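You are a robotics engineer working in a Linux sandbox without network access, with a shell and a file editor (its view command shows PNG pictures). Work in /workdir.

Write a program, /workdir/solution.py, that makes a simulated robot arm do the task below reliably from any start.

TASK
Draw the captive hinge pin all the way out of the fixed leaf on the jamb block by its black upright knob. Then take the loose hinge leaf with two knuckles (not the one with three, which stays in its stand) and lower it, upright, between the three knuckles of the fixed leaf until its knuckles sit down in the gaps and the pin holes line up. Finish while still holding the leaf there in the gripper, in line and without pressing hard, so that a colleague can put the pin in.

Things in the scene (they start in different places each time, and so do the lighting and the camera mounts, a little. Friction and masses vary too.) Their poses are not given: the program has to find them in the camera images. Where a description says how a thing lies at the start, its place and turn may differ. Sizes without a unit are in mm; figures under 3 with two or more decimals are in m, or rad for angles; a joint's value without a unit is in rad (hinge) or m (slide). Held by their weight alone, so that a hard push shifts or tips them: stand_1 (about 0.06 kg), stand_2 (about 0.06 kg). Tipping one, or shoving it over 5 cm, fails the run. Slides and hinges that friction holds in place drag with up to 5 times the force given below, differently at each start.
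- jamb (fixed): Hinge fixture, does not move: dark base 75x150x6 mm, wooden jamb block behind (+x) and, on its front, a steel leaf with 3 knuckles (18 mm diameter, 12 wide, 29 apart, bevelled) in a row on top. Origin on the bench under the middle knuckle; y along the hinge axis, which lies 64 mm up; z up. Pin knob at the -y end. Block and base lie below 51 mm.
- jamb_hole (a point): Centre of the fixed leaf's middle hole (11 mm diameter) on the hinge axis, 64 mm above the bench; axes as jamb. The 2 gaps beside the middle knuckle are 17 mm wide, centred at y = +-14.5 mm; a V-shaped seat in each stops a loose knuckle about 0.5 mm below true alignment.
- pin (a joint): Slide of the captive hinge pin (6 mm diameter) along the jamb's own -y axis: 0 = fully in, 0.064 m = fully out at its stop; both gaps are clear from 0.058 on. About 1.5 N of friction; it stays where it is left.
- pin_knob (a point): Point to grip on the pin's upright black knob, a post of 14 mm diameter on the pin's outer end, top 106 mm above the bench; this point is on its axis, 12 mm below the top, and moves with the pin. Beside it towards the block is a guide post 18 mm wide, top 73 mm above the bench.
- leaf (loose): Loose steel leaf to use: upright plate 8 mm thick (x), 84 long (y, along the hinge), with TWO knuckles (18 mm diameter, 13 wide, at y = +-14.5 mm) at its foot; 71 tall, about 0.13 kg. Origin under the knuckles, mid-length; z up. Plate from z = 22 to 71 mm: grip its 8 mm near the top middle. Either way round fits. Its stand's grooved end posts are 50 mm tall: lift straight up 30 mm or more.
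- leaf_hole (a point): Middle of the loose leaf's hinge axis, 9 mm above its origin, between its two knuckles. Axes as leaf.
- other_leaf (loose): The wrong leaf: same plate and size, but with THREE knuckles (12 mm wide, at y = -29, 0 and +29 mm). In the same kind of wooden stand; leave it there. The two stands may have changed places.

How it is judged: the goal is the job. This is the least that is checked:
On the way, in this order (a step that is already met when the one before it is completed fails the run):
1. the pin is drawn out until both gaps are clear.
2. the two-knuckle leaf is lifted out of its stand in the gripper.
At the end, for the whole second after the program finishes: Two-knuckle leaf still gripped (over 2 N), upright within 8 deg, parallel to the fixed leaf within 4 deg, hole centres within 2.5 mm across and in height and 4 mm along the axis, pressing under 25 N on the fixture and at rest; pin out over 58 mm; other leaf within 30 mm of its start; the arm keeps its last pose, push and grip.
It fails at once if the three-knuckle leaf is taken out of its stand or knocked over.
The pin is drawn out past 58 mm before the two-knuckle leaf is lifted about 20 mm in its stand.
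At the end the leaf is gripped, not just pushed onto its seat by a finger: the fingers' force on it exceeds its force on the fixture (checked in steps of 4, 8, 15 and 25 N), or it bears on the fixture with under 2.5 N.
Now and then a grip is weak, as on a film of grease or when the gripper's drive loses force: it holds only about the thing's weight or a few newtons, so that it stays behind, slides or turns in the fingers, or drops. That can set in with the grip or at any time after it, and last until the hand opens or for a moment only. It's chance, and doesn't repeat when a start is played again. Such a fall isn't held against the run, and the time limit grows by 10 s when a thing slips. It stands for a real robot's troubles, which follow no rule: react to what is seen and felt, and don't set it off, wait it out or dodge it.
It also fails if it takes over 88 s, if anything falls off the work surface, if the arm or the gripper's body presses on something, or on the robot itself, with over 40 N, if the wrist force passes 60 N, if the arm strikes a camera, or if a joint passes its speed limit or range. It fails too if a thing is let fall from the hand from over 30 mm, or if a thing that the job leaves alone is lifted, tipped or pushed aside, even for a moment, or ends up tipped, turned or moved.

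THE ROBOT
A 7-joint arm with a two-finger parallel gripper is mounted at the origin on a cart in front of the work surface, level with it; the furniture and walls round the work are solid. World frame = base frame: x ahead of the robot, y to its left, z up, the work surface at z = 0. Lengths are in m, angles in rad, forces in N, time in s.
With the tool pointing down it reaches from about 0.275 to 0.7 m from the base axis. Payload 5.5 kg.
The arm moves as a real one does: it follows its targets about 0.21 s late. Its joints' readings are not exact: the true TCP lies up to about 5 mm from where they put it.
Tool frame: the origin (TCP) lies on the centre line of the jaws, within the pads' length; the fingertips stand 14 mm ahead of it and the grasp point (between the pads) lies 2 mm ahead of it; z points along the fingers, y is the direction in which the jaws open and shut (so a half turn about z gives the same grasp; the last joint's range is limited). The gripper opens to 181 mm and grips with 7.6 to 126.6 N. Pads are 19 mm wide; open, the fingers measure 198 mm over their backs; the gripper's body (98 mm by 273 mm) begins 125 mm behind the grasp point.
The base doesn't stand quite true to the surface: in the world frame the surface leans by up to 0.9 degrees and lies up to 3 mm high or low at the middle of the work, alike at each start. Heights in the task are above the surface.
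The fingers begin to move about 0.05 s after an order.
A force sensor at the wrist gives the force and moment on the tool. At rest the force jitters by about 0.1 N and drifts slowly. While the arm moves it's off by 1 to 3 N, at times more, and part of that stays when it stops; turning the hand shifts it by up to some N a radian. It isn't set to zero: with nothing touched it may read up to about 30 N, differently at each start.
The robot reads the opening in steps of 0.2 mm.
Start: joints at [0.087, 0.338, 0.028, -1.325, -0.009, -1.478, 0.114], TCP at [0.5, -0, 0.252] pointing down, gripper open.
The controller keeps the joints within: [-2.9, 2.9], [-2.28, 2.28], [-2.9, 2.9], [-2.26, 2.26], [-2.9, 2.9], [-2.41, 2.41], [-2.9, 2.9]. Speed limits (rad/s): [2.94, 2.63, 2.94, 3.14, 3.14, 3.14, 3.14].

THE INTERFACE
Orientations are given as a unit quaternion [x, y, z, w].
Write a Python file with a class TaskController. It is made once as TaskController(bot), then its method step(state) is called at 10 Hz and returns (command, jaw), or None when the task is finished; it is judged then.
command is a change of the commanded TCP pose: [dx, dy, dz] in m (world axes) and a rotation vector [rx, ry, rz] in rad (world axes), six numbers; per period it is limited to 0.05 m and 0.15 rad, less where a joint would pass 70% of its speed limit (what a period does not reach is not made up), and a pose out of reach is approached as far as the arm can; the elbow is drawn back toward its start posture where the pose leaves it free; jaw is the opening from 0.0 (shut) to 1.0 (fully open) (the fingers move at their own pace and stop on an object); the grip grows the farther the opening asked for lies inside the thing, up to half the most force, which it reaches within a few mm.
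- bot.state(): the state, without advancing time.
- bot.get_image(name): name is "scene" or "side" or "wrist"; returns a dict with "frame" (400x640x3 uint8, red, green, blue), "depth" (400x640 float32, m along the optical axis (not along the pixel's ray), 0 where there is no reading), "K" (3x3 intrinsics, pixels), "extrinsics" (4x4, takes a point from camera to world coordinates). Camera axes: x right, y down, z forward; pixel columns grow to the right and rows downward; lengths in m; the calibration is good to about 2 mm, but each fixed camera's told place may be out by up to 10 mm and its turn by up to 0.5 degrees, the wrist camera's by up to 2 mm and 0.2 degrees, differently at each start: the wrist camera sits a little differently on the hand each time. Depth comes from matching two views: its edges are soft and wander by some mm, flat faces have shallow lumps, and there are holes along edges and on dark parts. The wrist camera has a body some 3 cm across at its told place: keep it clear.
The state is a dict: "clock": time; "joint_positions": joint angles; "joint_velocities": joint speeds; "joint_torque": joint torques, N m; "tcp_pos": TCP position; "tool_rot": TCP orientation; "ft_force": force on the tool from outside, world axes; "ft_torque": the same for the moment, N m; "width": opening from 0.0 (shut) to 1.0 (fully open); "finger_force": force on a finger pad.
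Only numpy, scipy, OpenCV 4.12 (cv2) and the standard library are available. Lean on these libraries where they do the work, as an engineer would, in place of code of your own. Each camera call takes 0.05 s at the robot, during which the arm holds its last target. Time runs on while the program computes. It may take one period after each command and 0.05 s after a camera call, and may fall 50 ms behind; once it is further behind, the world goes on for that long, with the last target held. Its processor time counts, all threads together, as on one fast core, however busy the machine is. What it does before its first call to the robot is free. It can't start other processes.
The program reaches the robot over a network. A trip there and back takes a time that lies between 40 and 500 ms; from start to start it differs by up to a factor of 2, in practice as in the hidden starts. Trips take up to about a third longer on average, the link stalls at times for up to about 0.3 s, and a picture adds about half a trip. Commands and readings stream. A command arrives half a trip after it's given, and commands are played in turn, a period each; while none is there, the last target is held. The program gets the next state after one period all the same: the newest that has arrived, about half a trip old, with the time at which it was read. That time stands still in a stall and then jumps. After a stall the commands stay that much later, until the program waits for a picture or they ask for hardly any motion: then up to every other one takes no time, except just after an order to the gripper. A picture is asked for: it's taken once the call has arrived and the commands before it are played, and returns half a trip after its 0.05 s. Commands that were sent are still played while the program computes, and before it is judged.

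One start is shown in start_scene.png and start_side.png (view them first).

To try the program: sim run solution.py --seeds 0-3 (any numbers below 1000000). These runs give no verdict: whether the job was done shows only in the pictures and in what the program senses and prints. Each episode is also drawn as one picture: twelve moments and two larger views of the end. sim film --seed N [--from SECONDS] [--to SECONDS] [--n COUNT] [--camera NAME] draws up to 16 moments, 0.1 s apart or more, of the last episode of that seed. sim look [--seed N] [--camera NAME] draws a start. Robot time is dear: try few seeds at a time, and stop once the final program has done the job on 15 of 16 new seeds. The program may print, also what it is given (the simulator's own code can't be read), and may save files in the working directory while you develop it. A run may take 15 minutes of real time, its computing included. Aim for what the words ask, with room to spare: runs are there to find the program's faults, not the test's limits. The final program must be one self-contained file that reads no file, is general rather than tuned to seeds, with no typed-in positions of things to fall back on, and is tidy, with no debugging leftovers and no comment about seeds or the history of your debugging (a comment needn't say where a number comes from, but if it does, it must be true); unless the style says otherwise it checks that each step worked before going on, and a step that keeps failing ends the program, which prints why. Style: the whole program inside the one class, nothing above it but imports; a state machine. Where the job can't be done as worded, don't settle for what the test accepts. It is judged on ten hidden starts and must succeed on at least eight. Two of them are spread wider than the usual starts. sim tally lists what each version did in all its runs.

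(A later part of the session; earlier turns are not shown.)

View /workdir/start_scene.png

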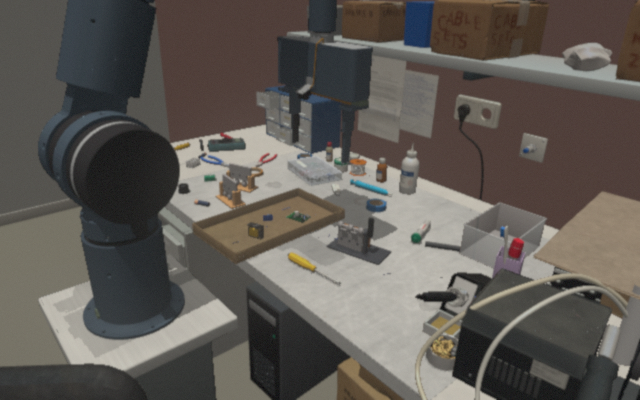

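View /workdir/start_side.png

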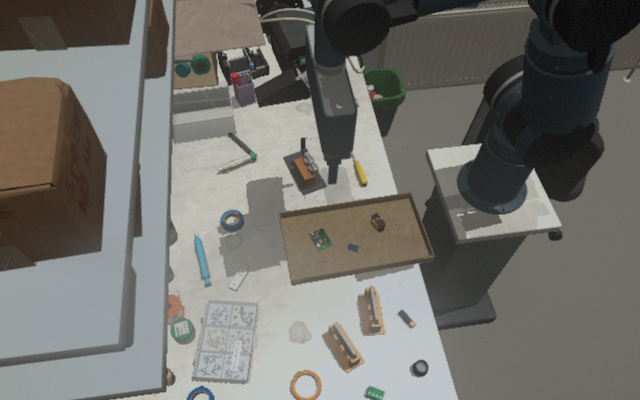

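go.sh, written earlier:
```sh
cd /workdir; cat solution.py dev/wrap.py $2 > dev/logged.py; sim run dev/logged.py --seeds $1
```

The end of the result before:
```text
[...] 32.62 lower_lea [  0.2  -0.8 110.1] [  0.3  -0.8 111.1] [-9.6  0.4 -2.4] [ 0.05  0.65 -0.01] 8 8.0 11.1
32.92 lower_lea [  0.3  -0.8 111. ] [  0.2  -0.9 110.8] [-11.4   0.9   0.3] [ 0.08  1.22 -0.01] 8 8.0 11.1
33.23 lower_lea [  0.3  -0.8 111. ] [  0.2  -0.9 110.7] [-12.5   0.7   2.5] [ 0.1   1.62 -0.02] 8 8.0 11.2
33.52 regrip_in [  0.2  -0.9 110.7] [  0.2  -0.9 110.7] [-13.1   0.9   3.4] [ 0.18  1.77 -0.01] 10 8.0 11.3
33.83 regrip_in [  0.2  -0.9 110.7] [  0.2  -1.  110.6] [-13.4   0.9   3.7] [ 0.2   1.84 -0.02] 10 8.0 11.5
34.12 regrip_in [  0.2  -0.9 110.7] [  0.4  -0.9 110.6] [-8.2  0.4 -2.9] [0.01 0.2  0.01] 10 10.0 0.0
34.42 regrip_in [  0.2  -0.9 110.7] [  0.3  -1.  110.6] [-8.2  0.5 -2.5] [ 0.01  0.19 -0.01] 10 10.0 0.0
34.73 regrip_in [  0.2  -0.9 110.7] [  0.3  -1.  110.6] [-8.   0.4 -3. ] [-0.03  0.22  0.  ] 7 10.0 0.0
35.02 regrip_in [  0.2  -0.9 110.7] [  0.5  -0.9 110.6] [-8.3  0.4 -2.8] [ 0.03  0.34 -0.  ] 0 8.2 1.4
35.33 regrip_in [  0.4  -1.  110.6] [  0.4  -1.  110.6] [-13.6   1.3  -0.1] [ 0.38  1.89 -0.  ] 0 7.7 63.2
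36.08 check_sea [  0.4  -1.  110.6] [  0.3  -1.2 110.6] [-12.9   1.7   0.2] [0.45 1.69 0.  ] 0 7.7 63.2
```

```bash
cd /workdir && cat solution.py && md5sum solution.py
```

```bash
cd /workdir && sim run solution.py --seeds 200-207 2>&1 | tail -60
```

```text
from itertools import chain

import cv2
import numpy as np
from scipy.ndimage import gaussian_filter1d
from scipy.optimize import least_squares
from scipy.spatial.transform import Rotation


class TaskController:
    """Draws the hinge pin, then seats and holds the two-knuckle leaf.

    A state machine: each state is a generator method that yields one command a
    period and returns the name of the next state, or None when the job is done.

        survey -> inspect_pin <-> draw_pin
        inspect_pin -> choose_leaf -> reach_leaf -> grasp_leaf <-> lift_leaf -> carry_leaf
        carry_leaf -> align_leaf -> lower_leaf -> regrip_in_seat -> check_seat -> done
        check_seat -> regrip_in_seat or align_leaf, if it finds fault
        leaf gone from the fingers -> find_lost_leaf -> choose_leaf, reach_leaf or pick_lying_leaf
        pick_lying_leaf -> seat_leaning_leaf -> swing_upright -> check_seat

    Frames are 4x4 matrices with x across the hinge, y along it and z up. A leaf's
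    frame lies in the middle of its top edge. All is seen with the wrist camera.
    """

    PERIOD = 0.1

    # Arm and gripper
    FULL_OPENING = 0.181
    FINGERTIP = 0.014
    PAD_WIDTH = 0.019
    REACH = (0.30, 0.67)
    WRIST_RANGE = 2.7
    FIRM_GRIP = 55.0            # N; a sound grip with the jaws told to shut gives 63
    LIGHT_GRIP = 8.0            # N
    GRIP_STIFFNESS = 26000.0    # N per m that the opening asked for lies inside a thing

    # Fixture, in its own frame
    BASE_OUTLINE = (-0.0257, 0.0493, -0.095, 0.055, 0.006)
    BLOCK_TOP = 0.049
    AXIS_HEIGHT = 0.0626        # 64 mm, less the 1.4 mm by which the camera sees a seated leaf too low
    KNOB_TOP = 0.106
    KNOB_DIAMETER = 0.014
    KNOB_AT_STOP = -0.116

    # Loose leaf
    LEAF_LENGTH = 0.084
    LEAF_THICKNESS = 0.008
    PLATE_HEIGHT = 0.049
    TOP_TO_HOLE = 0.062
    TOP_IN_STAND = 0.076
    KNUCKLE_RADIUS = 0.009
    GRIP_DEPTH = 0.014

    # Taking up a fallen leaf by its ends
    END_GRIP_DEPTH = 0.016
    PICK_LEAN = np.radians(12)      # of the hand
    SEAT_LEAN = np.radians(65)      # of the leaf, as its knuckles go into the gaps

    # Heights of the TCP, and of the leaf's hole over the hinge axis
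    VIEW_HEIGHT = 0.15
    CARRY_HEIGHT = 0.172
    HOVER = 0.028

    class Failure(Exception):
        """A step cannot be done; the message says why."""

    def __init__(self, bot):
        self.bot = bot
        self.state = None
        self.target = None          # commanded TCP pose
        self.jaw = 1.0
        self.mount = None           # told camera pose in the tool frame
        self.pad_offsets = []       # sightings of the mount's error along the jaws
        self.tries = {}
        self.jamb = None
        self.jamb_side = 1          # which way along the hinge the tool's x points
        self.knob = None            # place of the knob along the hinge
        self.leaves = []            # leaves seen standing and not ruled out
        self.wrong_leaves = []
        self.leaf = None
        self.held = None            # leaf frame in the tool frame, while gripped
        self.span = None            # size of the leaf between the pads
        self.unloaded = None        # wrist force with nothing touched
        self.enter("survey")

    def step(self, state):
        self.state = state
        if self.target is None:
            self.target = self.tool()
        while True:
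            if self.leaf_gone():
                self.enter("find_lost_leaf")
            try:
                return next(self.action), self.jaw
            except StopIteration as finished:
                if finished.value is None:
                    return None
                self.enter(finished.value)
            except self.Failure as why:
                if not self.leaf_gone():
                    print(f"Stopped in {self.phase}: {why}.")
                    return None

    def enter(self, phase):
        self.phase = phase
        self.action = getattr(self, phase)()

    def attempt(self, what, limit):
        """Count a try at a step, and give up if it keeps failing."""
        self.tries[what] = self.tries.get(what, 0) + 1
        if self.tries[what] > limit:
            raise self.Failure(f"could not {what} in {limit} tries")

    # ------------------------------------------------------------------ states

    def survey(self):
        """Find the fixture and both leaves, from more viewpoints if need be."""
        start = self.target
        positions = []
        for _ in range(5):
            yield from self.hold(1)
            positions.append(self.state["tcp_pos"])
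        rest = self.pose(self.tool()[:3, :3], np.median(positions, axis=0))
        for shift in (None, (-0.09, 0.03, 0.07), (-0.03, 0.2, 0.05), (-0.03, -0.15, 0.05)):
            if shift is not None:
                yield from self.glide(self.moved(start, shift))
                yield from self.settle(0.003)
            image = self.picture()
            if self.mount is None:
                self.mount = np.linalg.inv(rest) @ image["extrinsics"]
            view = self.digest(image)
            if self.jamb is None:
                self.jamb = self.find_jamb(view)
            self.leaves += [leaf for leaf in self.find_leaves(view) if self.nearest(self.leaves, leaf) is None]
            if self.jamb is not None and len(self.leaves) >= 2:
                break
        if self.jamb is None or not self.leaves:
            raise self.Failure("the fixture or the leaves are not to be seen")
        self.jamb_side = self.easy_side(self.jamb, (self.KNOB_AT_STOP - 0.01, 0.0))
        return "inspect_pin"

    def inspect_pin(self):
        """Measure the fixture from above and see how far out the pin is."""
        self.attempt("get the pin out", 6)
        self.set_opening(0.11)
        yield from self.glide(self.overhead(self.jamb, self.jamb_side, -0.045))
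        yield from self.settle(0.002)
        view = self.look()
        guess = self.find_jamb(view)
        jamb = self.fit_jamb(view, self.jamb if guess is None else guess)
        if jamb is None:
            return "inspect_pin"
        self.jamb = jamb
        self.knob = self.find_knob(view)
        if self.knob is None:
            return "inspect_pin"
        return "choose_leaf" if self.knob < self.KNOB_AT_STOP + 0.0035 else "draw_pin"

    def draw_pin(self):
        """Grip the knob and pull it against its stop."""
        def hand(along, above=0.0):
            return self.hand_at(self.jamb, self.jamb_side, (0, along, self.KNOB_TOP - 0.010 + above))

        self.set_opening(0.04)
        yield from self.glide(hand(self.knob, 0.04))
        yield from self.glide(hand(self.knob), 0.08)
        yield from self.settle(0.001)
        zero = self.state["ft_force"]
        # A light grip lets the pads slide on the knob before the arm's path errors load the wrist.
        if (yield from self.pinch(self.KNOB_DIAMETER, 11 + 2 * self.tries["get the pin out"])):
            # The last 5 mm take up the give of the arm and the pads.
            for command in chain(self.glide(hand(self.KNOB_AT_STOP - 0.0055), 0.04), self.wait_still(10)):
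                yield command
                if np.linalg.norm(self.state["ft_force"] - zero) > 35:
                    break
        yield from self.release(0.04)
        yield from self.glide(self.at_height(self.VIEW_HEIGHT), 0.15)
        return "inspect_pin"

    def choose_leaf(self):
        """Look down on the standing leaves in turn until one shows two knuckles."""
        self.attempt("find and grip the two-knuckle leaf", 8)
        if not self.leaves:
            raise self.Failure("no standing leaf has two knuckles")
        self.set_opening(0.11)
        guess = self.leaves.pop(0)
        guess = self.turned(guess, self.easy_side(guess, (0.0,)))
        yield from self.glide(self.overhead(guess, 1, 0.0))
        yield from self.settle(0.002)
        view = self.look()
        seen = self.find_leaves(view)
        found = self.nearest(seen, guess)
        if found is not None:
            guess = self.turned(found, np.sign(found[:3, 1] @ guess[:3, 1]))
        leaf = None if found is None else self.fit_leaf(view, guess)
        knuckles = None if leaf is None else self.count_knuckles(view, leaf)
        if knuckles == 2:
            self.leaf = leaf
            return "reach_leaf"
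        (self.wrong_leaves if knuckles == 3 else self.leaves).append(guess)
        self.leaves += [other for other in seen if self.nearest(self.leaves + self.wrong_leaves, other) is None]
        return "choose_leaf"

    def reach_leaf(self):
        """Bring the open jaws down over the top middle of the plate."""
        self.set_opening(0.028)
        yield from self.glide(self.hand_at(self.leaf, 1, (0, 0, 0.04)))
        yield from self.glide(self.hand_at(self.leaf, 1, (0, 0, -self.GRIP_DEPTH)), 0.09)
        return "grasp_leaf"

    def grasp_leaf(self):
        """Close the jaws, and go on only if the plate is firmly between them."""
        self.attempt("get a firm grip on the leaf", 8)
        yield from self.settle(0.0012)
        self.unloaded = self.state["ft_force"]
        if (yield from self.grip(self.LEAF_THICKNESS)):
            self.held, self.span = np.linalg.inv(self.tool()) @ self.leaf, self.LEAF_THICKNESS
            return "check_seat" if self.on_jamb(self.leaf) else "lift_leaf"
        between_pads = abs(self.opening() - self.LEAF_THICKNESS) < 0.003
        yield from self.release(0.028)
        return "grasp_leaf" if between_pads else "find_lost_leaf"

    def lift_leaf(self):
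        """Lift the leaf straight out of the grooves and above all that stands about."""
        start = self.target
        for command in self.glide(self.moved(start, 0.04 * self.leaf[:3, 2]), 0.05):
            yield command
            if self.state["finger_force"] < self.FIRM_GRIP and self.target[2, 3] < start[2, 3] + 0.02:
                # The grip has gone slack with the leaf still in its grooves: let it down and take it again.
                print("The grip has gone slack; gripping again.")
                yield from self.glide(self.moved(start, 0.002 * self.leaf[:3, 2]), 0.05)
                self.held = None
                yield from self.release(0.028)
                yield from self.glide(start)
                return "grasp_leaf"
        yield from self.glide(self.at_height(self.CARRY_HEIGHT), 0.15)
        yield from self.settle(0.02)
        return "carry_leaf"

    def carry_leaf(self):
        """Take the leaf over the fixture, and see how it sits in the fingers before going down."""
        over = self.hand_at(self.jamb, self.jamb_side, (0, 0, self.CARRY_HEIGHT))
        yield from self.glide(over)
        yield from self.settle(0.004)
        self.measure_leaf_and_jamb()
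        return "align_leaf"

    def align_leaf(self):
        """Hover over the gaps, and measure leaf and fixture in one picture."""
        self.attempt("line the leaf up", 6)
        yield from self.glide(self.seat_pose(self.HOVER), 0.1)
        yield from self.settle(0.001)
        offset, tilt = self.measure_leaf_and_jamb()
        if np.linalg.norm(offset - (0, 0, self.HOVER)) > 0.005 or tilt > 0.05:
            return "align_leaf"
        self.unloaded = self.state["ft_force"]
        return "lower_leaf"

    def lower_leaf(self):
        """Lower the upright leaf onto its seats, in a grip light enough to slide rather than press hard."""
        self.set_opening(self.span - self.LIGHT_GRIP / self.GRIP_STIFFNESS)
        yield from self.lower_into_gaps(0.0)
        if self.hole_offset(self.tool())[2] < 0.002:
            return "regrip_in_seat"
        yield from self.grip(self.span)
        return "check_seat"

    def check_seat(self):
        """Finish only with the holes seen in line, a firm grip and a light touch."""
        self.attempt("seat the leaf", 7)
        offset, tilt = self.measure_leaf_and_jamb()
        yield from self.wait_still(4)
        would_stand = np.linalg.norm(offset) < 0.004 and tilt < 0.09
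        if would_stand and (self.state["finger_force"] < self.FIRM_GRIP or np.linalg.norm(self.load()) > 10):
            return "regrip_in_seat"
        if (np.abs(offset) < (0.0018, 0.003, 0.0016)).all() and tilt < 0.04:
            print(f"Ready for the pin: holes {np.round(1000 * offset, 1)} mm apart (across, along, up), "
                  f"leaf {np.degrees(tilt):.1f} deg off, pressing with {np.linalg.norm(self.load()):.0f} N.")
            return None
        yield from self.glide(self.moved(self.target, self.HOVER * self.jamb[:3, 2]), 0.05)
        return "align_leaf"

    def regrip_in_seat(self):
        """Loosen the jaws so that the leaf rests by its own weight, and close them again."""
        weak = self.jaw == 0 and self.state["finger_force"] < self.FIRM_GRIP
        yield from self.release(self.span + (0.006 if weak else 0.002))
        yield from self.wait_still(6)
        yield from self.grip(self.span)
        yield self.stay()
        return "check_seat"

    def find_lost_leaf(self):
        """Look down on where the leaf left the fingers: it may stand in its stand or the gaps, or lie flat."""
        self.held = None
        print("The leaf has left the fingers; looking for it.")
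        self.attempt("keep hold of the leaf", 4)
        spot = self.pose(np.eye(3), self.state["tcp_pos"] * (1, 1, 0))
        yield from self.glide(self.at_height(self.CARRY_HEIGHT), 0.15)
        self.set_opening(0.11)
        over = self.overhead(self.jamb, self.jamb_side, 0.0)
        over[:3, 3] = self.within_reach(spot[:3, 3] - over[:3, :2] @ self.mount[:2, 3], self.CARRY_HEIGHT)
        yield from self.glide(over)
        yield from self.settle(0.002)
        view = self.look()
        top = self.AXIS_HEIGHT + self.TOP_TO_HOLE
        if any(self.on_jamb(ridge) for ridge in self.find_ridges(view, top)):
            self.jamb = self.refit_jamb(view)
            self.jamb_side = self.easy_side(self.jamb, (0.0,))
            self.leaf = self.seated_leaf(0.0, 0.0)
            return "reach_leaf"
        standing = self.nearest(self.find_leaves(view), self.leaf)
        if standing is not None:
            self.leaves = [standing]
            return "choose_leaf"
        self.leaf = self.find_lying_leaf(view, spot[:2, 3], 0.2)
        return "pick_lying_leaf"

    def pick_lying_leaf(self):
        """Take a leaf that lies flat by its ends, near its top edge, with the fingertips down on the bench."""
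        self.set_opening(self.LEAF_LENGTH + 0.011)
        hand = self.hand_on_ends(self.leaf)
        yield from self.glide(self.pose(hand[:3, :3], (*hand[:2, 3], self.CARRY_HEIGHT)))
        yield from self.glide(self.moved(hand, (0, 0, 0.11)))
        yield from self.settle(0.002)
        view = self.look()
        self.leaf = self.find_lying_leaf(view, self.leaf[:2, 3], 0.12)
        hand = self.hand_on_ends(self.leaf)
        if not self.room_for_fingers(view, hand):
            raise self.Failure("the fallen leaf lies too close to other things to be gripped")
< truncated lines 332-667 >
..._like(rows)])
        points = cv2.transform((rays * depth[..., None]).astype(np.float32), view["camera"][:3])
        bench = self.fit_bench(points[::4, ::4][(depth[::4, ::4] > 0) & (view["wood"][::4, ::4] < 0.1)])
        height = points[..., 2] - points[..., :2] @ bench[:2] - bench[2]
        hand = (depth > 0) & (points[..., 2] > view["tool"][2, 3] - self.FINGERTIP - 0.005)
        hand = cv2.dilate(hand.astype(np.uint8), np.ones((9, 9), np.uint8)) > 0
        view.update(points=points, bench=bench, height=np.where((depth > 0) & ~hand, height, np.nan).astype(np.float32))
        return view

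    def fit_bench(self, points):
        """Slopes and level of the bench plane."""
        low = points[np.abs(points[:, 2]) < 0.02].astype(float)
        if len(low) < 200:
            raise self.Failure("the bench is not in view")
        basis = np.c_[low[:, :2], np.ones(len(low))]
        bench = np.array([0, 0, np.median(low[:, 2])])
        for band in (0.008, 0.005, 0.003, 0.002, 0.0015, 0.0015, 0.0015):
            near = np.abs(basis @ bench - low[:, 2]) < band
            bench = np.linalg.lstsq(basis[near], low[near, 2], rcond=None)[0]
        return bench

    def sample(self, view, channel, frame, points):
        """Values of an image channel where a 2-D grid of a frame's points appears."""
        seen = self.local(view["camera"], self.world(frame, points)) @ view["K"].T
        pixels = (seen[..., :2] / seen[..., 2:]).astype(np.float32)
        return cv2.remap(view[channel], pixels, None, cv2.INTER_LINEAR, borderValue=np.nan)

    def edges(self, view, channel, frame, points, normals, reach):
        """Offset along each normal at which the channel rises most steeply, and that rise per mm."""
        step, rim = 0.00025, 8
        offsets = np.arange(-reach - rim * step, reach + rim * step, step)
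        profile = self.sample(view, channel, frame, points[:, None] + offsets[:, None] * normals[:, None])
        slope = np.nan_to_num(gaussian_filter1d(profile, 3, axis=1, order=1)[:, rim:-rim]) / (1000 * step)
        best = slope.argmax(axis=1)
        return offsets[rim:-rim][best], slope.max(axis=1) * (best > 0) * (best < slope.shape[1] - 1)

    def sight_pads(self, view):
        """The open pads lie evenly about the TCP, which shows the camera mount's sideways error."""
        if self.opening() < 0.08 or abs(self.opening() - self.jaw * self.FULL_OPENING) > 0.002:
            return
        offsets = []
        for side in (1, -1):
            tip = np.array([(x, side * self.opening() / 2, self.FINGERTIP) for x in np.linspace(-0.006, 0.006, 13)])
            offset, rise = self.edges(view, "grey", view["tool"], tip, np.tile([0, -side, 0], (13, 1)), 0.005)
            if np.median(rise) < 5:
                return
            offsets.append(-side * np.median(offset))
        if abs(offsets[0] - offsets[1]) < 0.003:
            self.pad_offsets.append(np.mean(offsets))

    def fit_outline(self, view, channel, frame, outline, least_rise):
        """Shift and turn a frame until its level rectangle lies on the picture's edges."""
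        x0, x1, y0, y1, z = outline
        xs, ys = np.linspace(x0 + 0.002, x1 - 0.002, 24), np.linspace(y0 + 0.002, y1 - 0.002, 40)
        points = np.array([(x, y, z) for x in (x0, x1) for y in ys] + [(x, y, z) for y in (y0, y1) for x in xs])
        normals = np.repeat([[-1.0, 0, 0], [1, 0, 0], [0, -1, 0], [0, 1, 0]], [40, 40, 24, 24], axis=0)
        # Unknowns: shift in x and y, turn, and the blur's common bias of all edges (kept near zero).
        effect = np.c_[normals[:, :2], np.cross(points, normals)[:, 2], np.ones(len(points))]
        for reach in (0.007, 0.003, 0.002):
            offset, rise = self.edges(view, channel, frame, points, normals, reach)
            good = rise > least_rise
            rows, wanted = np.vstack([effect[good], [0, 0, 0, 1]]), np.r_[offset[good], 0]
            fit = least_squares(lambda q: rows @ q - wanted, np.zeros(4), jac=lambda q: rows, loss="cauchy",
                                f_scale=0.0004, x_scale=[0.001, 0.001, 0.02, 0.001], gtol=1e-14)
            frame = frame @ self.pose(Rotation.from_rotvec([0, 0, fit.x[2]]).as_matrix(), [*fit.x[:2], 0])
        agree = good & (np.abs(effect @ fit.x - offset) < 0.0008)
        return frame if agree[:80].sum() >= 25 and agree[80:].sum() >= 10 else None

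    @staticmethod
    def clusters(view, mask):
        """Groups of the masked points that touch when seen from above: their places and heights."""
        mask = mask & (np.hypot(view["points"][..., 0], view["points"][..., 1]) < 0.8)
        xy, heights = view["points"][mask][:, :2].astype(float), view["height"][mask]
        cells = tuple(((xy + 0.8) / 0.003).astype(int).T)
        grid = np.zeros((540, 540), np.uint8)
        grid[cells] = 1
        labels = cv2.connectedComponents(grid)[1][cells]
        return [(xy[labels == n], heights[labels == n]) for n in np.flatnonzero(np.bincount(labels) >= 40)]

    @staticmethod
    def extent(xy):
        """Middle, long direction, length and width of a patch of points."""
        mean = xy.mean(axis=0)
        axes = np.linalg.eigh(np.cov(xy.T))[1][:, ::-1]
        low, high = np.percentile((xy - mean) @ axes, [1, 99], axis=0)
        return mean + axes @ (low + high) / 2, axes[:, 0], *(high - low)

    def find_jamb(self, view):
        """Rough frame of the fixture: a wooden block with a row of knuckles along one side."""
        height = view["height"]
        for xy, _ in self.clusters(view, (view["wood"] > 0.15) & (np.abs(height - self.BLOCK_TOP) < 0.006)):
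            middle, along, length, width = self.extent(xy)
            if not (0.065 < length < 0.095 and 0.02 < width < 0.048):
                continue
            block = self.on_bench(view, middle, along)
            row = self.local(block, view["points"][(height > 0.062) & (height < 0.08)])
            row = row[(np.abs(row[:, :2]) < 0.04).all(axis=1)]
            if len(row) >= 30 and abs(across := np.median(row[:, 0])) > 0.012:
                return self.on_bench(view, self.world(block, (across, 0, 0))[:2], -np.sign(across) * along)
        return None

    def fit_jamb(self, view, guess):
        """Exact frame of the fixture, from the outline of its dark base."""
        return self.fit_outline(view, "grey", self.on_bench(view, guess[:2, 3], guess[:2, 1]), self.BASE_OUTLINE, 5)

    def refit_jamb(self, view):
        """The fixture's frame from this view, or as last measured if too little of it shows."""
        jamb = self.fit_jamb(view, self.jamb)
        return self.jamb if jamb is None else jamb

    def find_knob(self, view):
        top = self.local(self.jamb, view["points"][np.abs(view["height"] - self.KNOB_TOP) < 0.006])
        top = top[(np.abs(top[:, 0]) < 0.012) & (top[:, 1] < 0) & (top[:, 1] > self.KNOB_AT_STOP - 0.02)]
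        return np.median(top[:, 1]) if len(top) >= 10 else None

    def find_ridges(self, view, height):
        """Rough frames of upright plates with their top edge at about this height."""
        ridges = []
        for xy, heights in self.clusters(view, (view["height"] > height - 0.013) & (view["height"] < height + 0.05)):
            top = np.percentile(heights, 80)
            middle, along, length, width = self.extent(xy[heights > top - 0.006])
            if abs(top - height) < 0.01 and 0.07 < length < 0.1 and width < 0.02:
                ridges.append(self.on_bench(view, middle, along, top))
        return ridges

    def find_leaves(self, view):
        """Rough frames of the leaves that are in their stands."""
        return [ridge for ridge in self.find_ridges(view, self.TOP_IN_STAND) if not self.on_jamb(ridge)]

    def fit_leaf(self, view, guess):
        """Exact frame of a standing leaf, from the outline of its top against the wooden stand."""
        x, y = self.LEAF_THICKNESS / 2, self.LEAF_LENGTH / 2
        return self.fit_outline(view, "wood", guess, (-x, x, -y, y, 0), 0.02)

    def count_knuckles(self, view, leaf):
        """2 or 3, by where steel bulges from the plate over the stand's wood; None if unclear."""
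        places = np.array([-0.029, -0.0145, 0, 0.0145, 0.029])
        scores = []
        for side in (1, -1):
            patch = np.array([(side * x, y, -self.TOP_TO_HOLE) for x in (0.0065, 0.0075) for y in (-0.002, 0, 0.002)])
            wood = self.sample(view, "wood", leaf, patch + places[:, None, None] * (0, 1, 0)).mean(axis=1)
            scores.append((wood[::2].min() - wood[1::2].max(), wood[1::2].min() - wood[::2].max()))
        two, three = np.max(scores, axis=0)
        return 2 if two > 0.05 > three else 3 if three > 0.05 > two else None

    def find_lying_leaf(self, view, around, reach):
        """Frame, x upward, of a leaf lying near a place: its relief is matched to a map of the heights."""
        steel = np.isfinite(view["height"]) & (view["height"] < 0.04)
        xy = view["points"][steel][:, :2]
        heights = np.where(view["wood"][steel] < 0.1, np.clip(view["height"][steel], 0, 0.025), 0)
        heading = 0.0
        for cell, half, turns in ((0.002, reach, np.arange(0, 360, 5)), (0.0005, 0.075, np.arange(-5, 6))):
            bins = [centre + np.arange(-half, half + cell / 2, cell) for centre in around]
            total, count = (cv2.GaussianBlur(np.histogram2d(*xy.T, bins, weights=w)[0], (0, 0), 0.0012 / cell)
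                            for w in (heights, None))
            ripple = 0.001 * (np.indices(total.shape).sum(axis=0) % 2)      # keeps blank patches from matching
            relief = (total / (count + 1e-6) + ripple).astype(np.float32)
            matches = []
            for angle in heading + np.radians(turns):
                template = self.lying_relief(angle, cell)
                _, score, _, corner = cv2.minMaxLoc(cv2.matchTemplate(relief, template, cv2.TM_CCOEFF_NORMED))
                matches.append((score, angle, (np.array(corner[::-1]) + len(template) / 2) * cell - half))
            score, heading, shift = max(matches, key=lambda match: match[0])
            around = around + shift

        middle = self.on_bench(view, around, (-np.sin(heading), np.cos(heading)))
        face = self.local(middle, view["points"][steel])
        face = face[(np.abs(face[:, 0] - 0.01) < 0.018) & (np.abs(face[:, 1]) < 0.035)]
        if score < 0.7 or len(face) < 100:
            raise self.Failure("the leaf has fallen and is not to be seen lying flat")
        plane = np.linalg.lstsq(np.c_[face[:, :2], np.ones(len(face))], face[:, 2], rcond=None)[0]
        if np.abs(plane[:2] - (-0.08, 0)).max() > 0.25:
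            raise self.Failure("the leaf has fallen and lies askew on something")
        normal = np.r_[-plane[:2], 1] / np.hypot(1, np.hypot(*plane[:2]))
        along = np.cross((1, 0, plane[0]), normal) / np.hypot(1, plane[0])
        edge = (self.TOP_TO_HOLE + self.KNUCKLE_RADIUS) / 2
        top = np.array([edge, 0, plane @ (edge, 0, 1)]) - normal * self.LEAF_THICKNESS / 2
        return middle @ self.pose(np.c_[normal, along, np.cross(normal, along)], top)

    def lying_relief(self, heading, cell):
        """Heights of a leaf that rests on its knuckles and top edge, with its top towards a heading."""
        x, y = np.meshgrid(*[np.arange(-0.056, 0.056 + cell / 2, cell)] * 2, indexing="ij")
        radius = self.KNUCKLE_RADIUS
        from_hole = x * np.cos(heading) + y * np.sin(heading) + (self.TOP_TO_HOLE - radius) / 2
        aside = np.abs(y * np.cos(heading) - x * np.sin(heading))
        between = (np.abs(aside - 0.0145) < 0.0065)
        plate = (from_hole > self.TOP_TO_HOLE - self.PLATE_HEIGHT) & (aside < self.LEAF_LENGTH / 2)
        flat = (plate | between & (from_hole > 0)) & (from_hole < self.TOP_TO_HOLE)
        face = flat * np.interp(from_hole, (0, self.TOP_TO_HOLE), (radius + self.LEAF_THICKNESS / 2, self.LEAF_THICKNESS))
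        knuckles = between * (np.abs(from_hole) < radius) * (radius + np.sqrt(np.abs(radius ** 2 - from_hole ** 2)))
        return cv2.GaussianBlur(np.maximum(face, knuckles).astype(np.float32), (0, 0), 0.0015 / cell)

    def room_for_fingers(self, view, hand):
        """True if nothing stands where the open fingers would come down."""
        x, y, z = self.local(hand, view["points"][np.isfinite(view["height"])]).T
        beside = np.abs(y) - self.LEAF_LENGTH / 2
        return np.sum((np.abs(x) < 0.012) & (beside > 0.004) & (beside < 0.015 - 0.2 * np.minimum(z, 0)) & (z < 0.006)) < 15

    def fit_held_leaf(self, view):
        """Leaf frame in the tool frame, from the corner between the plate's top and the side the camera sees."""
        by_ends = self.span == self.LEAF_LENGTH
        x, y, z = self.local(view["tool"], view["points"][(view["depth"] > 0) & (view["depth"] < 0.32)]).T
        if by_ends:
            near = (np.abs(y) < 0.025) & (np.abs(x) < 0.025) & (np.abs(z) < 0.035)
        else:
            near = (np.abs(y) < 0.0025) & (x > 0.004) & (x < 0.076) & (z > -0.05) & (z < 0.03)
        profile = np.c_[x, z][near]
        if len(profile) < 40:
            return None

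        def upright(tilt):
            return profile @ np.array([[np.cos(tilt), -np.sin(tilt)], [np.sin(tilt), np.cos(tilt)]])

        def outside(corner):
            ahead, down = (upright(corner[2]) - corner[:2]).T
            return np.maximum(ahead, -down)

        guesses = [(*np.percentile(upright(tilt), (95, 15), axis=0).diagonal(), tilt) for tilt in np.arange(-0.7, 0.7, 0.02)]
        guess = max(guesses, key=lambda corner: (np.abs(outside(corner)) < 0.001).sum())
        fit = least_squares(outside, guess, loss="cauchy", f_scale=0.0005, x_scale=[0.001, 0.001, 0.03], gtol=1e-14)
        side, top, tilt = fit.x
        on_leaf = np.abs(fit.fun) < 0.0015
        on_side = on_leaf & (upright(tilt)[:, 1] > top + 0.005)
        if on_leaf.mean() < 0.6 or on_side.mean() < (0.25 if by_ends else 0.02):
            return None
        ahead, down = np.array([np.cos(tilt), 0, np.sin(tilt)]), np.array([-np.sin(tilt), 0, np.cos(tilt)])
        if by_ends:
            return self.pose(np.c_[ahead, (0, -1, 0), -down], (side - self.LEAF_THICKNESS / 2) * ahead + top * down)
        return self.pose(np.c_[(0, 1, 0), ahead, -down], (side - self.LEAF_LENGTH / 2) * ahead + top * down)

    def measure_leaf_and_jamb(self):
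        """Update both from one picture; gives the hole's offset from the hinge axis and the leaf's tilt."""
        for _ in range(3):
            view = self.look()
            jamb, held = self.fit_jamb(view, self.jamb), self.fit_held_leaf(view)
            if jamb is not None and held is not None:
                self.jamb, self.held = jamb, held
                error = self.difference(self.seat_pose(0.0), view["tool"])
                return self.hole_offset(view["tool"]), np.linalg.norm(error[3:])
        raise self.Failure("the held leaf or the fixture cannot be made out")
8925ee5e605bc1b003714a756441b026  solution.py
```

```text
seed 200: ran (48.53 s)
  peaks (forces smoothed over 0.04 s; joint_speed as a share of its limit): {'wrist_N': 20.86, 'joint_speed': 0.42}
  printed:
    Ready for the pin: holes [ 0.2 -0.8  0.2] mm apart (across, along, up), leaf 0.6 deg off, pressing with 0 N.
seed 201: ran (43.06 s)
  peaks (forces smoothed over 0.04 s; joint_speed as a share of its limit): {'wrist_N': 24.71, 'joint_speed': 0.53}
  printed:
    Ready for the pin: holes [ 0.7 -0.6  0.3] mm apart (across, along, up), leaf 0.4 deg off, pressing with 1 N.
seed 202: ran (41.23 s)
  peaks (forces smoothed over 0.04 s; joint_speed as a share of its limit): {'wrist_N': 20.23, 'joint_speed': 0.49}
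  printed:
    Ready for the pin: holes [0.6 0.1 1.3] mm apart (across, along, up), leaf 0.0 deg off, pressing with 0 N.
seed 203: ran (44.55 s)
  peaks (forces smoothed over 0.04 s; joint_speed as a share of its limit): {'wrist_N': 24.91, 'joint_speed': 0.47}
  printed:
    Ready for the pin: holes [-0.   1.2 -0.7] mm apart (across, along, up), leaf 0.2 deg off, pressing with 3 N.
seed 204: ran (44.51 s, 0.05 s of it while the program computed)
  peaks (forces smoothed over 0.04 s; joint_speed as a share of its limit): {'wrist_N': 24.95, 'joint_speed': 0.49}
  printed:
    Ready for the pin: holes [0.  0.3 0.7] mm apart (across, along, up), leaf 0.5 deg off, pressing with 1 N.
seed 205: ran (41.91 s)
  peaks (forces smoothed over 0.04 s; joint_speed as a share of its limit): {'wrist_N': 24.0, 'joint_speed': 0.47}
  printed:
    Ready for the pin: holes [ 0.2 -0.4  0.3] mm apart (across, along, up), leaf 0.9 deg off, pressing with 0 N.
seed 206: ran (46.74 s)
  peaks (forces smoothed over 0.04 s; joint_speed as a share of its limit): {'wrist_N': 20.48, 'joint_speed': 0.48}
  printed:
    Ready for the pin: holes [ 0.8 -0.7  0.7] mm apart (across, along, up), leaf 0.1 deg off, pressing with 1 N.
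seed 207: ran (42.33 s)
  peaks (forces smoothed over 0.04 s; joint_speed as a share of its limit): {'wrist_N': 14.23, 'joint_speed': 0.54}
  printed:
    Ready for the pin: holes [-0.3 -0.1 -0.7] mm apart (across, along, up), leaf 0.1 deg off, pressing with 3 N.
seed 200 drawn, picture: /workdir/pics/film_55_200.png
seed 201 drawn, picture: /workdir/pics/film_55_201.png
seed 202 drawn, picture: /workdir/pics/film_55_202.png
seed 203 drawn, picture: /workdir/pics/film_55_203.png
seed 204 drawn, picture: /workdir/pics/film_55_204.png
seed 205 drawn, picture: /workdir/pics/film_55_205.png
seed 206 drawn, picture: /workdir/pics/film_55_206.png
seed 207 drawn, picture: /workdir/pics/film_55_207.png
8 run
```

```bash
cd /workdir && sim run solution.py --seeds 208-215 2>&1 | tail -60
```

```bash
cd /workdir && sed -n 330,670p solution.py
```

```text
seed 208: ran (49.75 s)
  peaks (forces smoothed over 0.04 s; joint_speed as a share of its limit): {'wrist_N': 24.27, 'joint_speed': 0.44}
  printed:
    Ready for the pin: holes [ 0.1 -0.6 -0.1] mm apart (across, along, up), leaf 0.7 deg off, pressing with 3 N.
seed 209: ran (42.33 s, 0.05 s of it while the program computed)
  peaks (forces smoothed over 0.04 s; joint_speed as a share of its limit): {'wrist_N': 25.19, 'joint_speed': 0.5}
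  printed:
    Ready for the pin: holes [ 0.7  0.  -0.1] mm apart (across, along, up), leaf 0.4 deg off, pressing with 10 N.
seed 210: ran (51.83 s)
  peaks (forces smoothed over 0.04 s; joint_speed as a share of its limit): {'wrist_N': 19.02, 'joint_speed': 0.53}
  printed:
    Ready for the pin: holes [ 0.4 -0.2  0. ] mm apart (across, along, up), leaf 0.3 deg off, pressing with 8 N.
seed 211: ran (50.38 s)
  peaks (forces smoothed over 0.04 s; joint_speed as a share of its limit): {'wrist_N': 16.6, 'joint_speed': 0.51}
  printed:
    Ready for the pin: holes [0.7 0.2 0.2] mm apart (across, along, up), leaf 0.7 deg off, pressing with 6 N.
seed 212: ran (42.93 s)
  peaks (forces smoothed over 0.04 s; joint_speed as a share of its limit): {'wrist_N': 15.04, 'joint_speed': 0.5}
  printed:
    Ready for the pin: holes [-0.  -0.6  0.1] mm apart (across, along, up), leaf 0.9 deg off, pressing with 2 N.
seed 213: ran (37.53 s)
  peaks (forces smoothed over 0.04 s; joint_speed as a share of its limit): {'wrist_N': 23.78, 'joint_speed': 0.47}
  printed:
    Ready for the pin: holes [0.  0.1 0.2] mm apart (across, along, up), leaf 0.5 deg off, pressing with 2 N.
seed 214: stopped at 88.00 s: out of time (88.0 s)
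  peaks (forces smoothed over 0.04 s; joint_speed as a share of its limit): {'wrist_N': 22.18, 'joint_speed': 0.52}
  printed:
    Ready for the pin: holes [ 0.6  0.9 -1. ] mm apart (across, along, up), leaf 1.2 deg off, pressing with 7 N.
seed 215: ran (42.29 s)
  peaks (forces smoothed over 0.04 s; joint_speed as a share of its limit): {'wrist_N': 19.26, 'joint_speed': 0.48}
  printed:
    Ready for the pin: holes [0.2 0.1 0.4] mm apart (across, along, up), leaf 0.2 deg off, pressing with 2 N.
seed 208 drawn, picture: /workdir/pics/film_63_208.png
seed 209 drawn, picture: /workdir/pics/film_63_209.png
seed 210 drawn, picture: /workdir/pics/film_63_210.png
seed 211 drawn, picture: /workdir/pics/film_63_211.png
seed 212 drawn, picture: /workdir/pics/film_63_212.png
seed 213 drawn, picture: /workdir/pics/film_63_213.png
seed 214 drawn, picture: /workdir/pics/film_63_214.png
seed 215 drawn, picture: /workdir/pics/film_63_215.png
8 run
```

```text
        if not self.room_for_fingers(view, hand):
            raise self.Failure("the fallen leaf lies too close to other things to be gripped")
        yield from self.glide(self.moved(hand, (0, 0, 0.012)), 0.1)
        yield from self.settle(0.002)
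        self.unloaded = self.state["ft_force"]
        yield from self.feel_down(hand, 0.002)
        while not (yield from self.grip(self.LEAF_LENGTH)):
            self.attempt("get a firm grip on the fallen leaf", 2)
            yield from self.release(self.LEAF_LENGTH + 0.011)
        leaf = self.turned(self.leaf, -np.sign(self.leaf[:3, 1] @ hand[:3, 1]))
        self.held, self.span = np.linalg.inv(self.tool()) @ leaf, self.LEAF_LENGTH
        self.held[1, 3] = 0.0
        yield from self.glide(self.at_height(self.CARRY_HEIGHT), 0.15)
        return "seat_leaning_leaf"

    def seat_leaning_leaf(self):
        """Put the knuckles into the gaps with the leaf leaning like an open hinge."""
        lean = self.leaning_angle()
        self.jamb_side = 1 if self.jamb[:2, 0] @ self.jamb[:2, 3] > 0 else -1
        hover = self.seat_pose(self.HOVER, lean)
        # The leaf would hide the fixture from straight above, so look from further back.
        aside = self.within_reach(hover[:3, 3] - 0.09 * hover[:3, 0], self.CARRY_HEIGHT)
        yield from self.glide(self.pose(hover[:3, :3], aside))
        yield from self.settle(0.002)
        self.jamb = self.refit_jamb(self.look())
        yield from self.glide(self.seat_pose(self.HOVER + 0.02, lean))
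        yield from self.glide(self.seat_pose(self.HOVER, lean), 0.1)
        yield from self.settle(0.001)
        self.unloaded = self.state["ft_force"]
        yield from self.lower_into_gaps(lean)
        if self.hole_offset(self.tool())[2] > 0.005:
            raise self.Failure("the fallen leaf's knuckles do not go into the gaps")
        return "swing_upright"

    def swing_upright(self):
        """Swing the leaf up about its seated knuckles; the pads are so light that its weight turns it in them."""
        yield from self.pinch(self.LEAF_LENGTH, 1.8)
        start, lean = self.target, self.leaning_angle()
        pivot = self.world(self.held, (0, 0, -self.END_GRIP_DEPTH))
        error = self.world(start, pivot) - self.world(self.seated_leaf(0.0, lean), (0, 0, -self.END_GRIP_DEPTH))
        upright = self.turned(self.jamb, self.jamb_side) @ np.diag([1.0, -1, -1, 1])
        turn = self.difference(upright, start)[3:]
        for part in np.linspace(0, 1, 35):
            # Nearer upright the seats hold the knuckles sideways, and the pads may press harder.
            lack = np.interp(part, (0.3, 0.8), (1.9, 6.0)) - self.state["finger_force"]
            self.jaw -= 0.12 * lack / self.GRIP_STIFFNESS / self.FULL_OPENING
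            # The arc shrinks a little, which keeps the knuckles down in their seats.
            place = self.world(self.seated_leaf(0.0, lean * (1 - part)), (0, 0, -self.END_GRIP_DEPTH - 0.004 * part))
            rotation = Rotation.from_rotvec(turn * part ** 2).as_matrix() @ start[:3, :3]
            yield self.command(self.pose(rotation, place + error * (1 - part) - rotation @ pivot))
        # The leaf turns about the pads' trailing corners: go on by that much, then centre the pads on it.
        centred = self.target
        ahead = -np.sign(lean) * self.jamb_side * self.jamb[:3, 0]
        yield from self.glide(self.moved(centred, 0.55 * self.PAD_WIDTH * ahead), 0.02)
        yield from self.wait_still(7)
        offset, tilt = self.measure_leaf_and_jamb()
        if np.linalg.norm(offset) > 0.004 or tilt > 0.09:
            # It would not stand by itself, so keep hold of it as it is.
            yield from self.grip(self.LEAF_LENGTH)
            return "check_seat"
        yield from self.release(self.LEAF_LENGTH + 0.005)
        yield from self.glide(centred, 0.05)
        yield from self.wait_still(6)
        yield from self.grip(self.LEAF_LENGTH)
        yield self.stay()
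        return "check_seat"

    # ------------------------------------------------------- motion and touch

    def tool(self):
        return self.pose(Rotation.from_quat(self.state["tool_rot"]).as_matrix(), self.state["tcp_pos"])

    def opening(self):
        return self.state["width"] * self.FULL_OPENING

    def leaf_gone(self):
        return self.held is not None and self.opening() < self.span - 0.004

    def set_opening(self, opening):
        self.jaw = opening / self.FULL_OPENING

    def load(self):
        return self.state["ft_force"] - self.unloaded

    def command(self, goal):
        change = self.difference(goal, self.target)
        self.target = goal
        return change

    def stay(self):
        """Put the target where the hand is, so that the arm stops pushing."""
        return self.command(self.pose(self.target[:3, :3], self.state["tcp_pos"]))

    def hold(self, periods):
        for _ in range(periods):
            yield np.zeros(6)

    def glide(self, goal, speed=0.28):
        """Command a straight move that starts and ends gently."""
        start = self.target
        way = self.difference(goal, start)
        if abs(np.sum(self.bearing_and_twist(goal) - self.bearing_and_twist(start))) > np.pi:
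            way[3:] *= 1 - 2 * np.pi / np.linalg.norm(way[3:])      # the long way round spares the last joint
        length, angle = np.linalg.norm(way[:3]), np.linalg.norm(way[3:])
        duration = max(1.5 * length / speed, 1.5 * angle / 1.3, np.sqrt(6 * length), self.PERIOD)
        count = int(np.ceil(duration / self.PERIOD))
        for part in np.arange(1, count + 1) / count:
            done = way * part ** 2 * (3 - 2 * part)
            turn = Rotation.from_rotvec(done[3:]).as_matrix()
            yield self.command(self.pose(turn @ start[:3, :3], start[:3, 3] + done[:3]))

    def settle(self, tolerance):
        """Wait for the arm to reach its target, and make up any motion it cut short."""
        for _ in range(3):
            for _ in range(22):
                error = self.difference(self.target, self.tool())
                slow = np.abs(self.state["joint_velocities"]).max() < 30 * tolerance
                if slow and np.linalg.norm(error[:3]) < tolerance and np.linalg.norm(error[3:]) < 6 * tolerance:
                    return
                yield from self.fresh_reading()
            if np.linalg.norm(error[:3]) < 0.0015 and np.linalg.norm(error[3:]) < 0.01:
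                return
            goal, self.target = self.target, self.tool()
            yield from self.glide(goal, 0.1)
        raise self.Failure("the arm does not reach its target")

    def fresh_reading(self):
        """Hold for a period, or for as long as the link stalls."""
        clock = self.state["clock"]
        for _ in range(10):
            yield np.zeros(6)
            if self.state["clock"] > clock:
                return

    def wait_still(self, periods):
        """Let the commands under way take effect, then wait until the hand is at rest."""
        track = []
        while len(track) < periods + 15:
            yield from self.fresh_reading()
            track.append(self.state["tcp_pos"])
            if len(track) >= periods and np.ptp(track[-3:], axis=0).max() < 0.00015:
                return

    def feel_down(self, goal, beyond):
        """Sink, ever more slowly, to a little beyond a pose's height, and stop at the first touch."""
        up = self.jamb[:3, 2]
        while (height := (self.target[:3, 3] - goal[:3, 3]) @ up) > -beyond:
            if self.load() @ up > 3:
                yield self.stay()
                break
            yield self.command(self.moved(self.target, -np.clip(0.15 * height, 0.0001, 0.0008) * up))
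        yield from self.wait_still(6)

    def lower_into_gaps(self, lean):
        """Lower until the knuckles bear, giving way to the slopes that guide them."""
        yield from self.glide(self.seat_pose(0.019, lean), 0.03)
        up = self.jamb[:3, 2]
        for _ in range(4):
            yield from self.feel_down(self.seat_pose(0.0, lean), 0.004 if lean else 0.0015)
            if self.hole_offset(self.tool())[2] < 0.0007:
                break
            sideways = self.load() - (self.load() @ up) * up
            if np.linalg.norm(sideways) > 1.5:
                yield self.command(self.moved(self.target, 0.0012 * sideways / np.linalg.norm(sideways)))
                yield from self.wait_still(8)
            elif self.load() @ up > 3:
                break
        yield self.stay()

    def close_to(self, opening):
        """Bring the jaws in slowly, so that they do not strike what is between them."""
        for gap in (0.008, 0.006, 0.0045, 0.003, 0.002, 0.001, 0.0):
            if opening + gap < self.jaw * self.FULL_OPENING:
                self.set_opening(opening + gap)
                yield np.zeros(6)

    def grip(self, thickness):
        """Close softly on a thing; true if it is held firmly."""
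        yield from self.close_to(thickness - 0.002)
        self.set_opening(0.0)
        firm = 0
        for _ in range(15):
            yield from self.fresh_reading()
            firm = firm + 1 if self.state["finger_force"] > self.FIRM_GRIP else 0
            if firm == 2:
                return abs(self.opening() - thickness) < 0.002
        return False

    def pinch(self, thickness, force):
        """Close on a thing with about this force; true if it is between the pads."""
        yield from self.close_to(thickness)
        squeeze = force / self.GRIP_STIFFNESS
        for _ in range(4):
            self.set_opening(thickness - squeeze)
            for _ in range(8):
                yield from self.fresh_reading()
            lack = force - self.state["finger_force"]
            if abs(lack) < 0.3 * force:
                return True
            squeeze = min(squeeze + lack / self.GRIP_STIFFNESS, 1.5 * force / self.GRIP_STIFFNESS)
        return self.state["finger_force"] > force / 3

    def release(self, opening):
        self.set_opening(opening)
        for _ in range(25):
            yield from self.fresh_reading()
            if self.opening() > opening - 0.001:
                return
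        raise self.Failure("the gripper does not open")

    # ---------------------------------------------------------------- geometry

    @staticmethod
    def pose(rotation, position):
        result = np.eye(4)
        result[:3, :3], result[:3, 3] = rotation, position
        return result

    @staticmethod
    def difference(goal, start):
        turn = Rotation.from_matrix(goal[:3, :3] @ start[:3, :3].T).as_rotvec()
        return np.r_[goal[:3, 3] - start[:3, 3], turn]

    @staticmethod
    def world(frame, points):
        return np.asarray(points) @ frame[:3, :3].T + frame[:3, 3]

    @staticmethod
    def local(frame, points):
        return (np.asarray(points) - frame[:3, 3]) @ frame[:3, :3]

    @staticmethod
    def bearing_and_twist(hand):
        """Bearing of the TCP from the base, and the turn of the tool's x from it, which the last joint must give."""
        place = complex(*hand[:2, 3])
        return np.array([np.angle(place), np.angle(complex(*hand[:2, 0]) / place)])

    @staticmethod
    def turned(frame, side):
        """The frame itself for side 1, and after a half turn about its z for side -1."""
        return frame @ np.diag([side, side, 1.0, 1.0])

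    @staticmethod
    def nearest(frames, frame, within=0.03):
        gaps = [np.linalg.norm(other[:2, 3] - frame[:2, 3]) for other in frames]
        return frames[np.argmin(gaps)] if gaps and min(gaps) < within else None

    def moved(self, frame, shift):
        return self.pose(frame[:3, :3], frame[:3, 3] + shift)

    def at_height(self, height):
        return self.moved(self.target, (0, 0, height - self.target[2, 3]))

    def hand_at(self, frame, side, point):
        """Tool pose at a point of a frame, pointing down with the jaws across the hinge."""
        across, along, up = self.turned(frame, side)[:3, :3].T
        return self.pose(np.c_[along, across, -up], self.world(frame, point))

    def easy_side(self, frame, places):
        """Turn the hand to the left if the last joint allows it at these places along the hinge."""
        left = 1 if frame[1, 1] > 0 else -1
        for place in places:
            if abs(self.bearing_and_twist(self.hand_at(frame, left, (0, place, 0)))[1]) > self.WRIST_RANGE:
                return -left
        return left

    def overhead(self, frame, side, along):
        """Tool pose that puts the camera over a place on the hinge line, as near as the arm reaches."""
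        hand = self.hand_at(frame, side, (0, along, 0))
        hand[:3, 3] = self.within_reach(hand[:3, 3] - hand[:3, :2] @ self.mount[:2, 3], self.VIEW_HEIGHT)
        return hand

    def within_reach(self, point, height):
        radius = np.hypot(*point[:2])
        return *(point[:2] * np.clip(radius, *self.REACH) / radius), height

    def hand_on_ends(self, leaf):
        """Tool pose for the ends of a lying leaf: leaning towards its top, a pad corner level with its underside."""
        along, up = leaf[:3, 1], self.jamb[:3, 2]
        back = np.cross(along, np.cross(up, along))
        back = Rotation.from_rotvec(-self.PICK_LEAN * along).apply(back / np.linalg.norm(back))
        along = along * np.sign(np.cross(along, -back)[:2] @ leaf[:2, 3])
        tip = self.world(leaf, (0, 0, -self.END_GRIP_DEPTH))
        tip[2] = leaf[2, 3] - self.LEAF_THICKNESS / 2 + self.PAD_WIDTH / 2 * np.sin(self.PICK_LEAN)
        return self.pose(np.c_[np.cross(along, -back), along, -back], tip + self.FINGERTIP * back)

    def leaning_angle(self):
        """Lean of a leaf gripped by its ends, to the side that keeps the hand pointing down."""
        return np.sign(self.held[2, 0]) * self.SEAT_LEAN

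    def on_jamb(self, frame):
        return self.jamb is not None and np.linalg.norm(frame[:2, 3] - self.jamb[:2, 3]) < 0.04

    def seated_leaf(self, height, lean):
        """Frame of a leaf with its hole this far over the hinge axis, leaning about that axis."""
        hinge = self.pose(Rotation.from_rotvec((0, lean, 0)).as_matrix(), (0, 0, self.AXIS_HEIGHT + height))
        return self.turned(self.jamb, self.jamb_side) @ hinge @ self.pose(np.eye(3), (0, 0, self.TOP_TO_HOLE))

    def seat_pose(self, height, lean=0.0):
        """Tool pose that holds the leaf there."""
        return self.seated_leaf(height, lean) @ np.linalg.inv(self.held)

    def hole_offset(self, hand):
        hole = self.world(hand @ self.held, (0, 0, -self.TOP_TO_HOLE))
        return self.local(self.jamb, hole) - (0, 0, self.AXIS_HEIGHT)

    def on_bench(self, view, xy, along, height=0.0):
        """Frame square to the bench, with its y along a level direction."""
        up = np.r_[-view["bench"][:2], 1.0]
        up /= np.linalg.norm(up)
        across = np.cross([*along, 0], up)
        across /= np.linalg.norm(across)
        return self.pose(np.c_[across, np.cross(up, across), up], [*xy, view["bench"] @ [*xy, 1] + height])

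    # -------------------------------------------------------------- perception

    def picture(self):
        image = self.bot.get_image("wrist")
        self.state = self.bot.state()
        return image

    def look(self):
        return self.digest(self.picture())

    def digest(self, image):
        """Turn a picture into world points, heights over the bench and colour maps."""
        depth, matrix = image["depth"], image["K"]
        colour = image["frame"].astype(np.float32)
        view = {"K": matrix, "camera": image["extrinsics"], "depth": depth, "grey": colour.mean(axis=2),
                "tool": image["extrinsics"] @ np.linalg.inv(self.mount),
                "wood": (colour[..., 0] - colour[..., 2]) / (colour[..., 0] + colour[..., 2] + 20)}
        self.sight_pads(view)
        if self.pad_offsets:
            view["camera"] = self.moved(view["camera"], -np.median(self.pad_offsets) * view["tool"][:3, 1])

        rows, cols = np.indices(depth.shape, dtype=np.float32)
        rays = np.dstack([(cols - matrix[0, 2]) / matrix[0, 0], (rows - matrix[1, 2]) / matrix[1, 1],
                          np.ones_like(rows)])
        points = cv2.transform((rays * depth[..., None]).astype(np.float32), view["camera"][:3])
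        bench = self.fit_bench(points[::4, ::4][(depth[::4, ::4] > 0) & (view["wood"][::4, ::4] < 0.1)])
        height = points[..., 2] - points[..., :2] @ bench[:2] - bench[2]
```

View /workdir/pics/film_63_214.png

```bash
cd /workdir && cat dev/go.sh dev/show.py; ls dev
```

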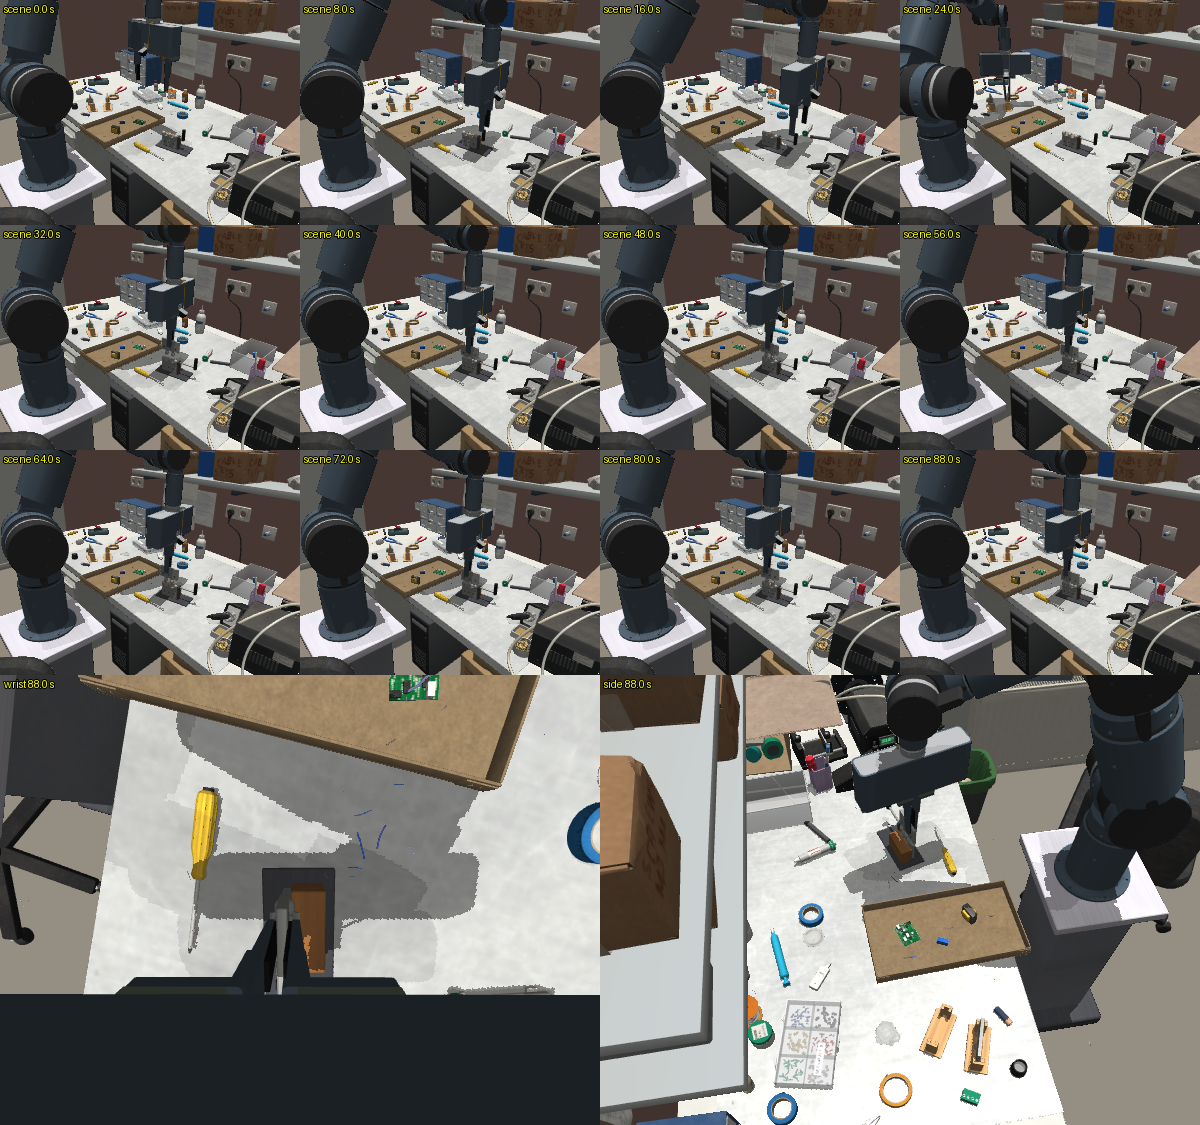

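```text
cd /workdir; cat solution.py dev/wrap.py $2 > dev/logged.py; sim run dev/logged.py --seeds $1
from v import *
d=load(-1 if sys.argv[1]=="-1" else sys.argv[1]); t0,t1=float(sys.argv[2]),float(sys.argv[3])
J=d['jamb']
for st,tg,jaw,ph in d['log']:
    if t0<=st['clock']<=t1:
        f=lambda p:np.round((p-J[:3,3])@J[:3,:3]*1000,1)
        print(f"{st['clock']:.2f} {ph[:9]}",f(tg[:3,3]),f(st['tcp_pos']),np.round(st['ft_force']@J[:3,:3],1),np.round(st['ft_torque']@J[:3,:3],2),round(jaw*181),round(st['width']*181,1),round(st['finger_force'],1))
go.sh
kin.py
laydown.py
logged.py
probe0.py
seatdrop.py
show.py
skew.py
sol_dbg.py
t.py
v.py
v16.py
wrap.py
```

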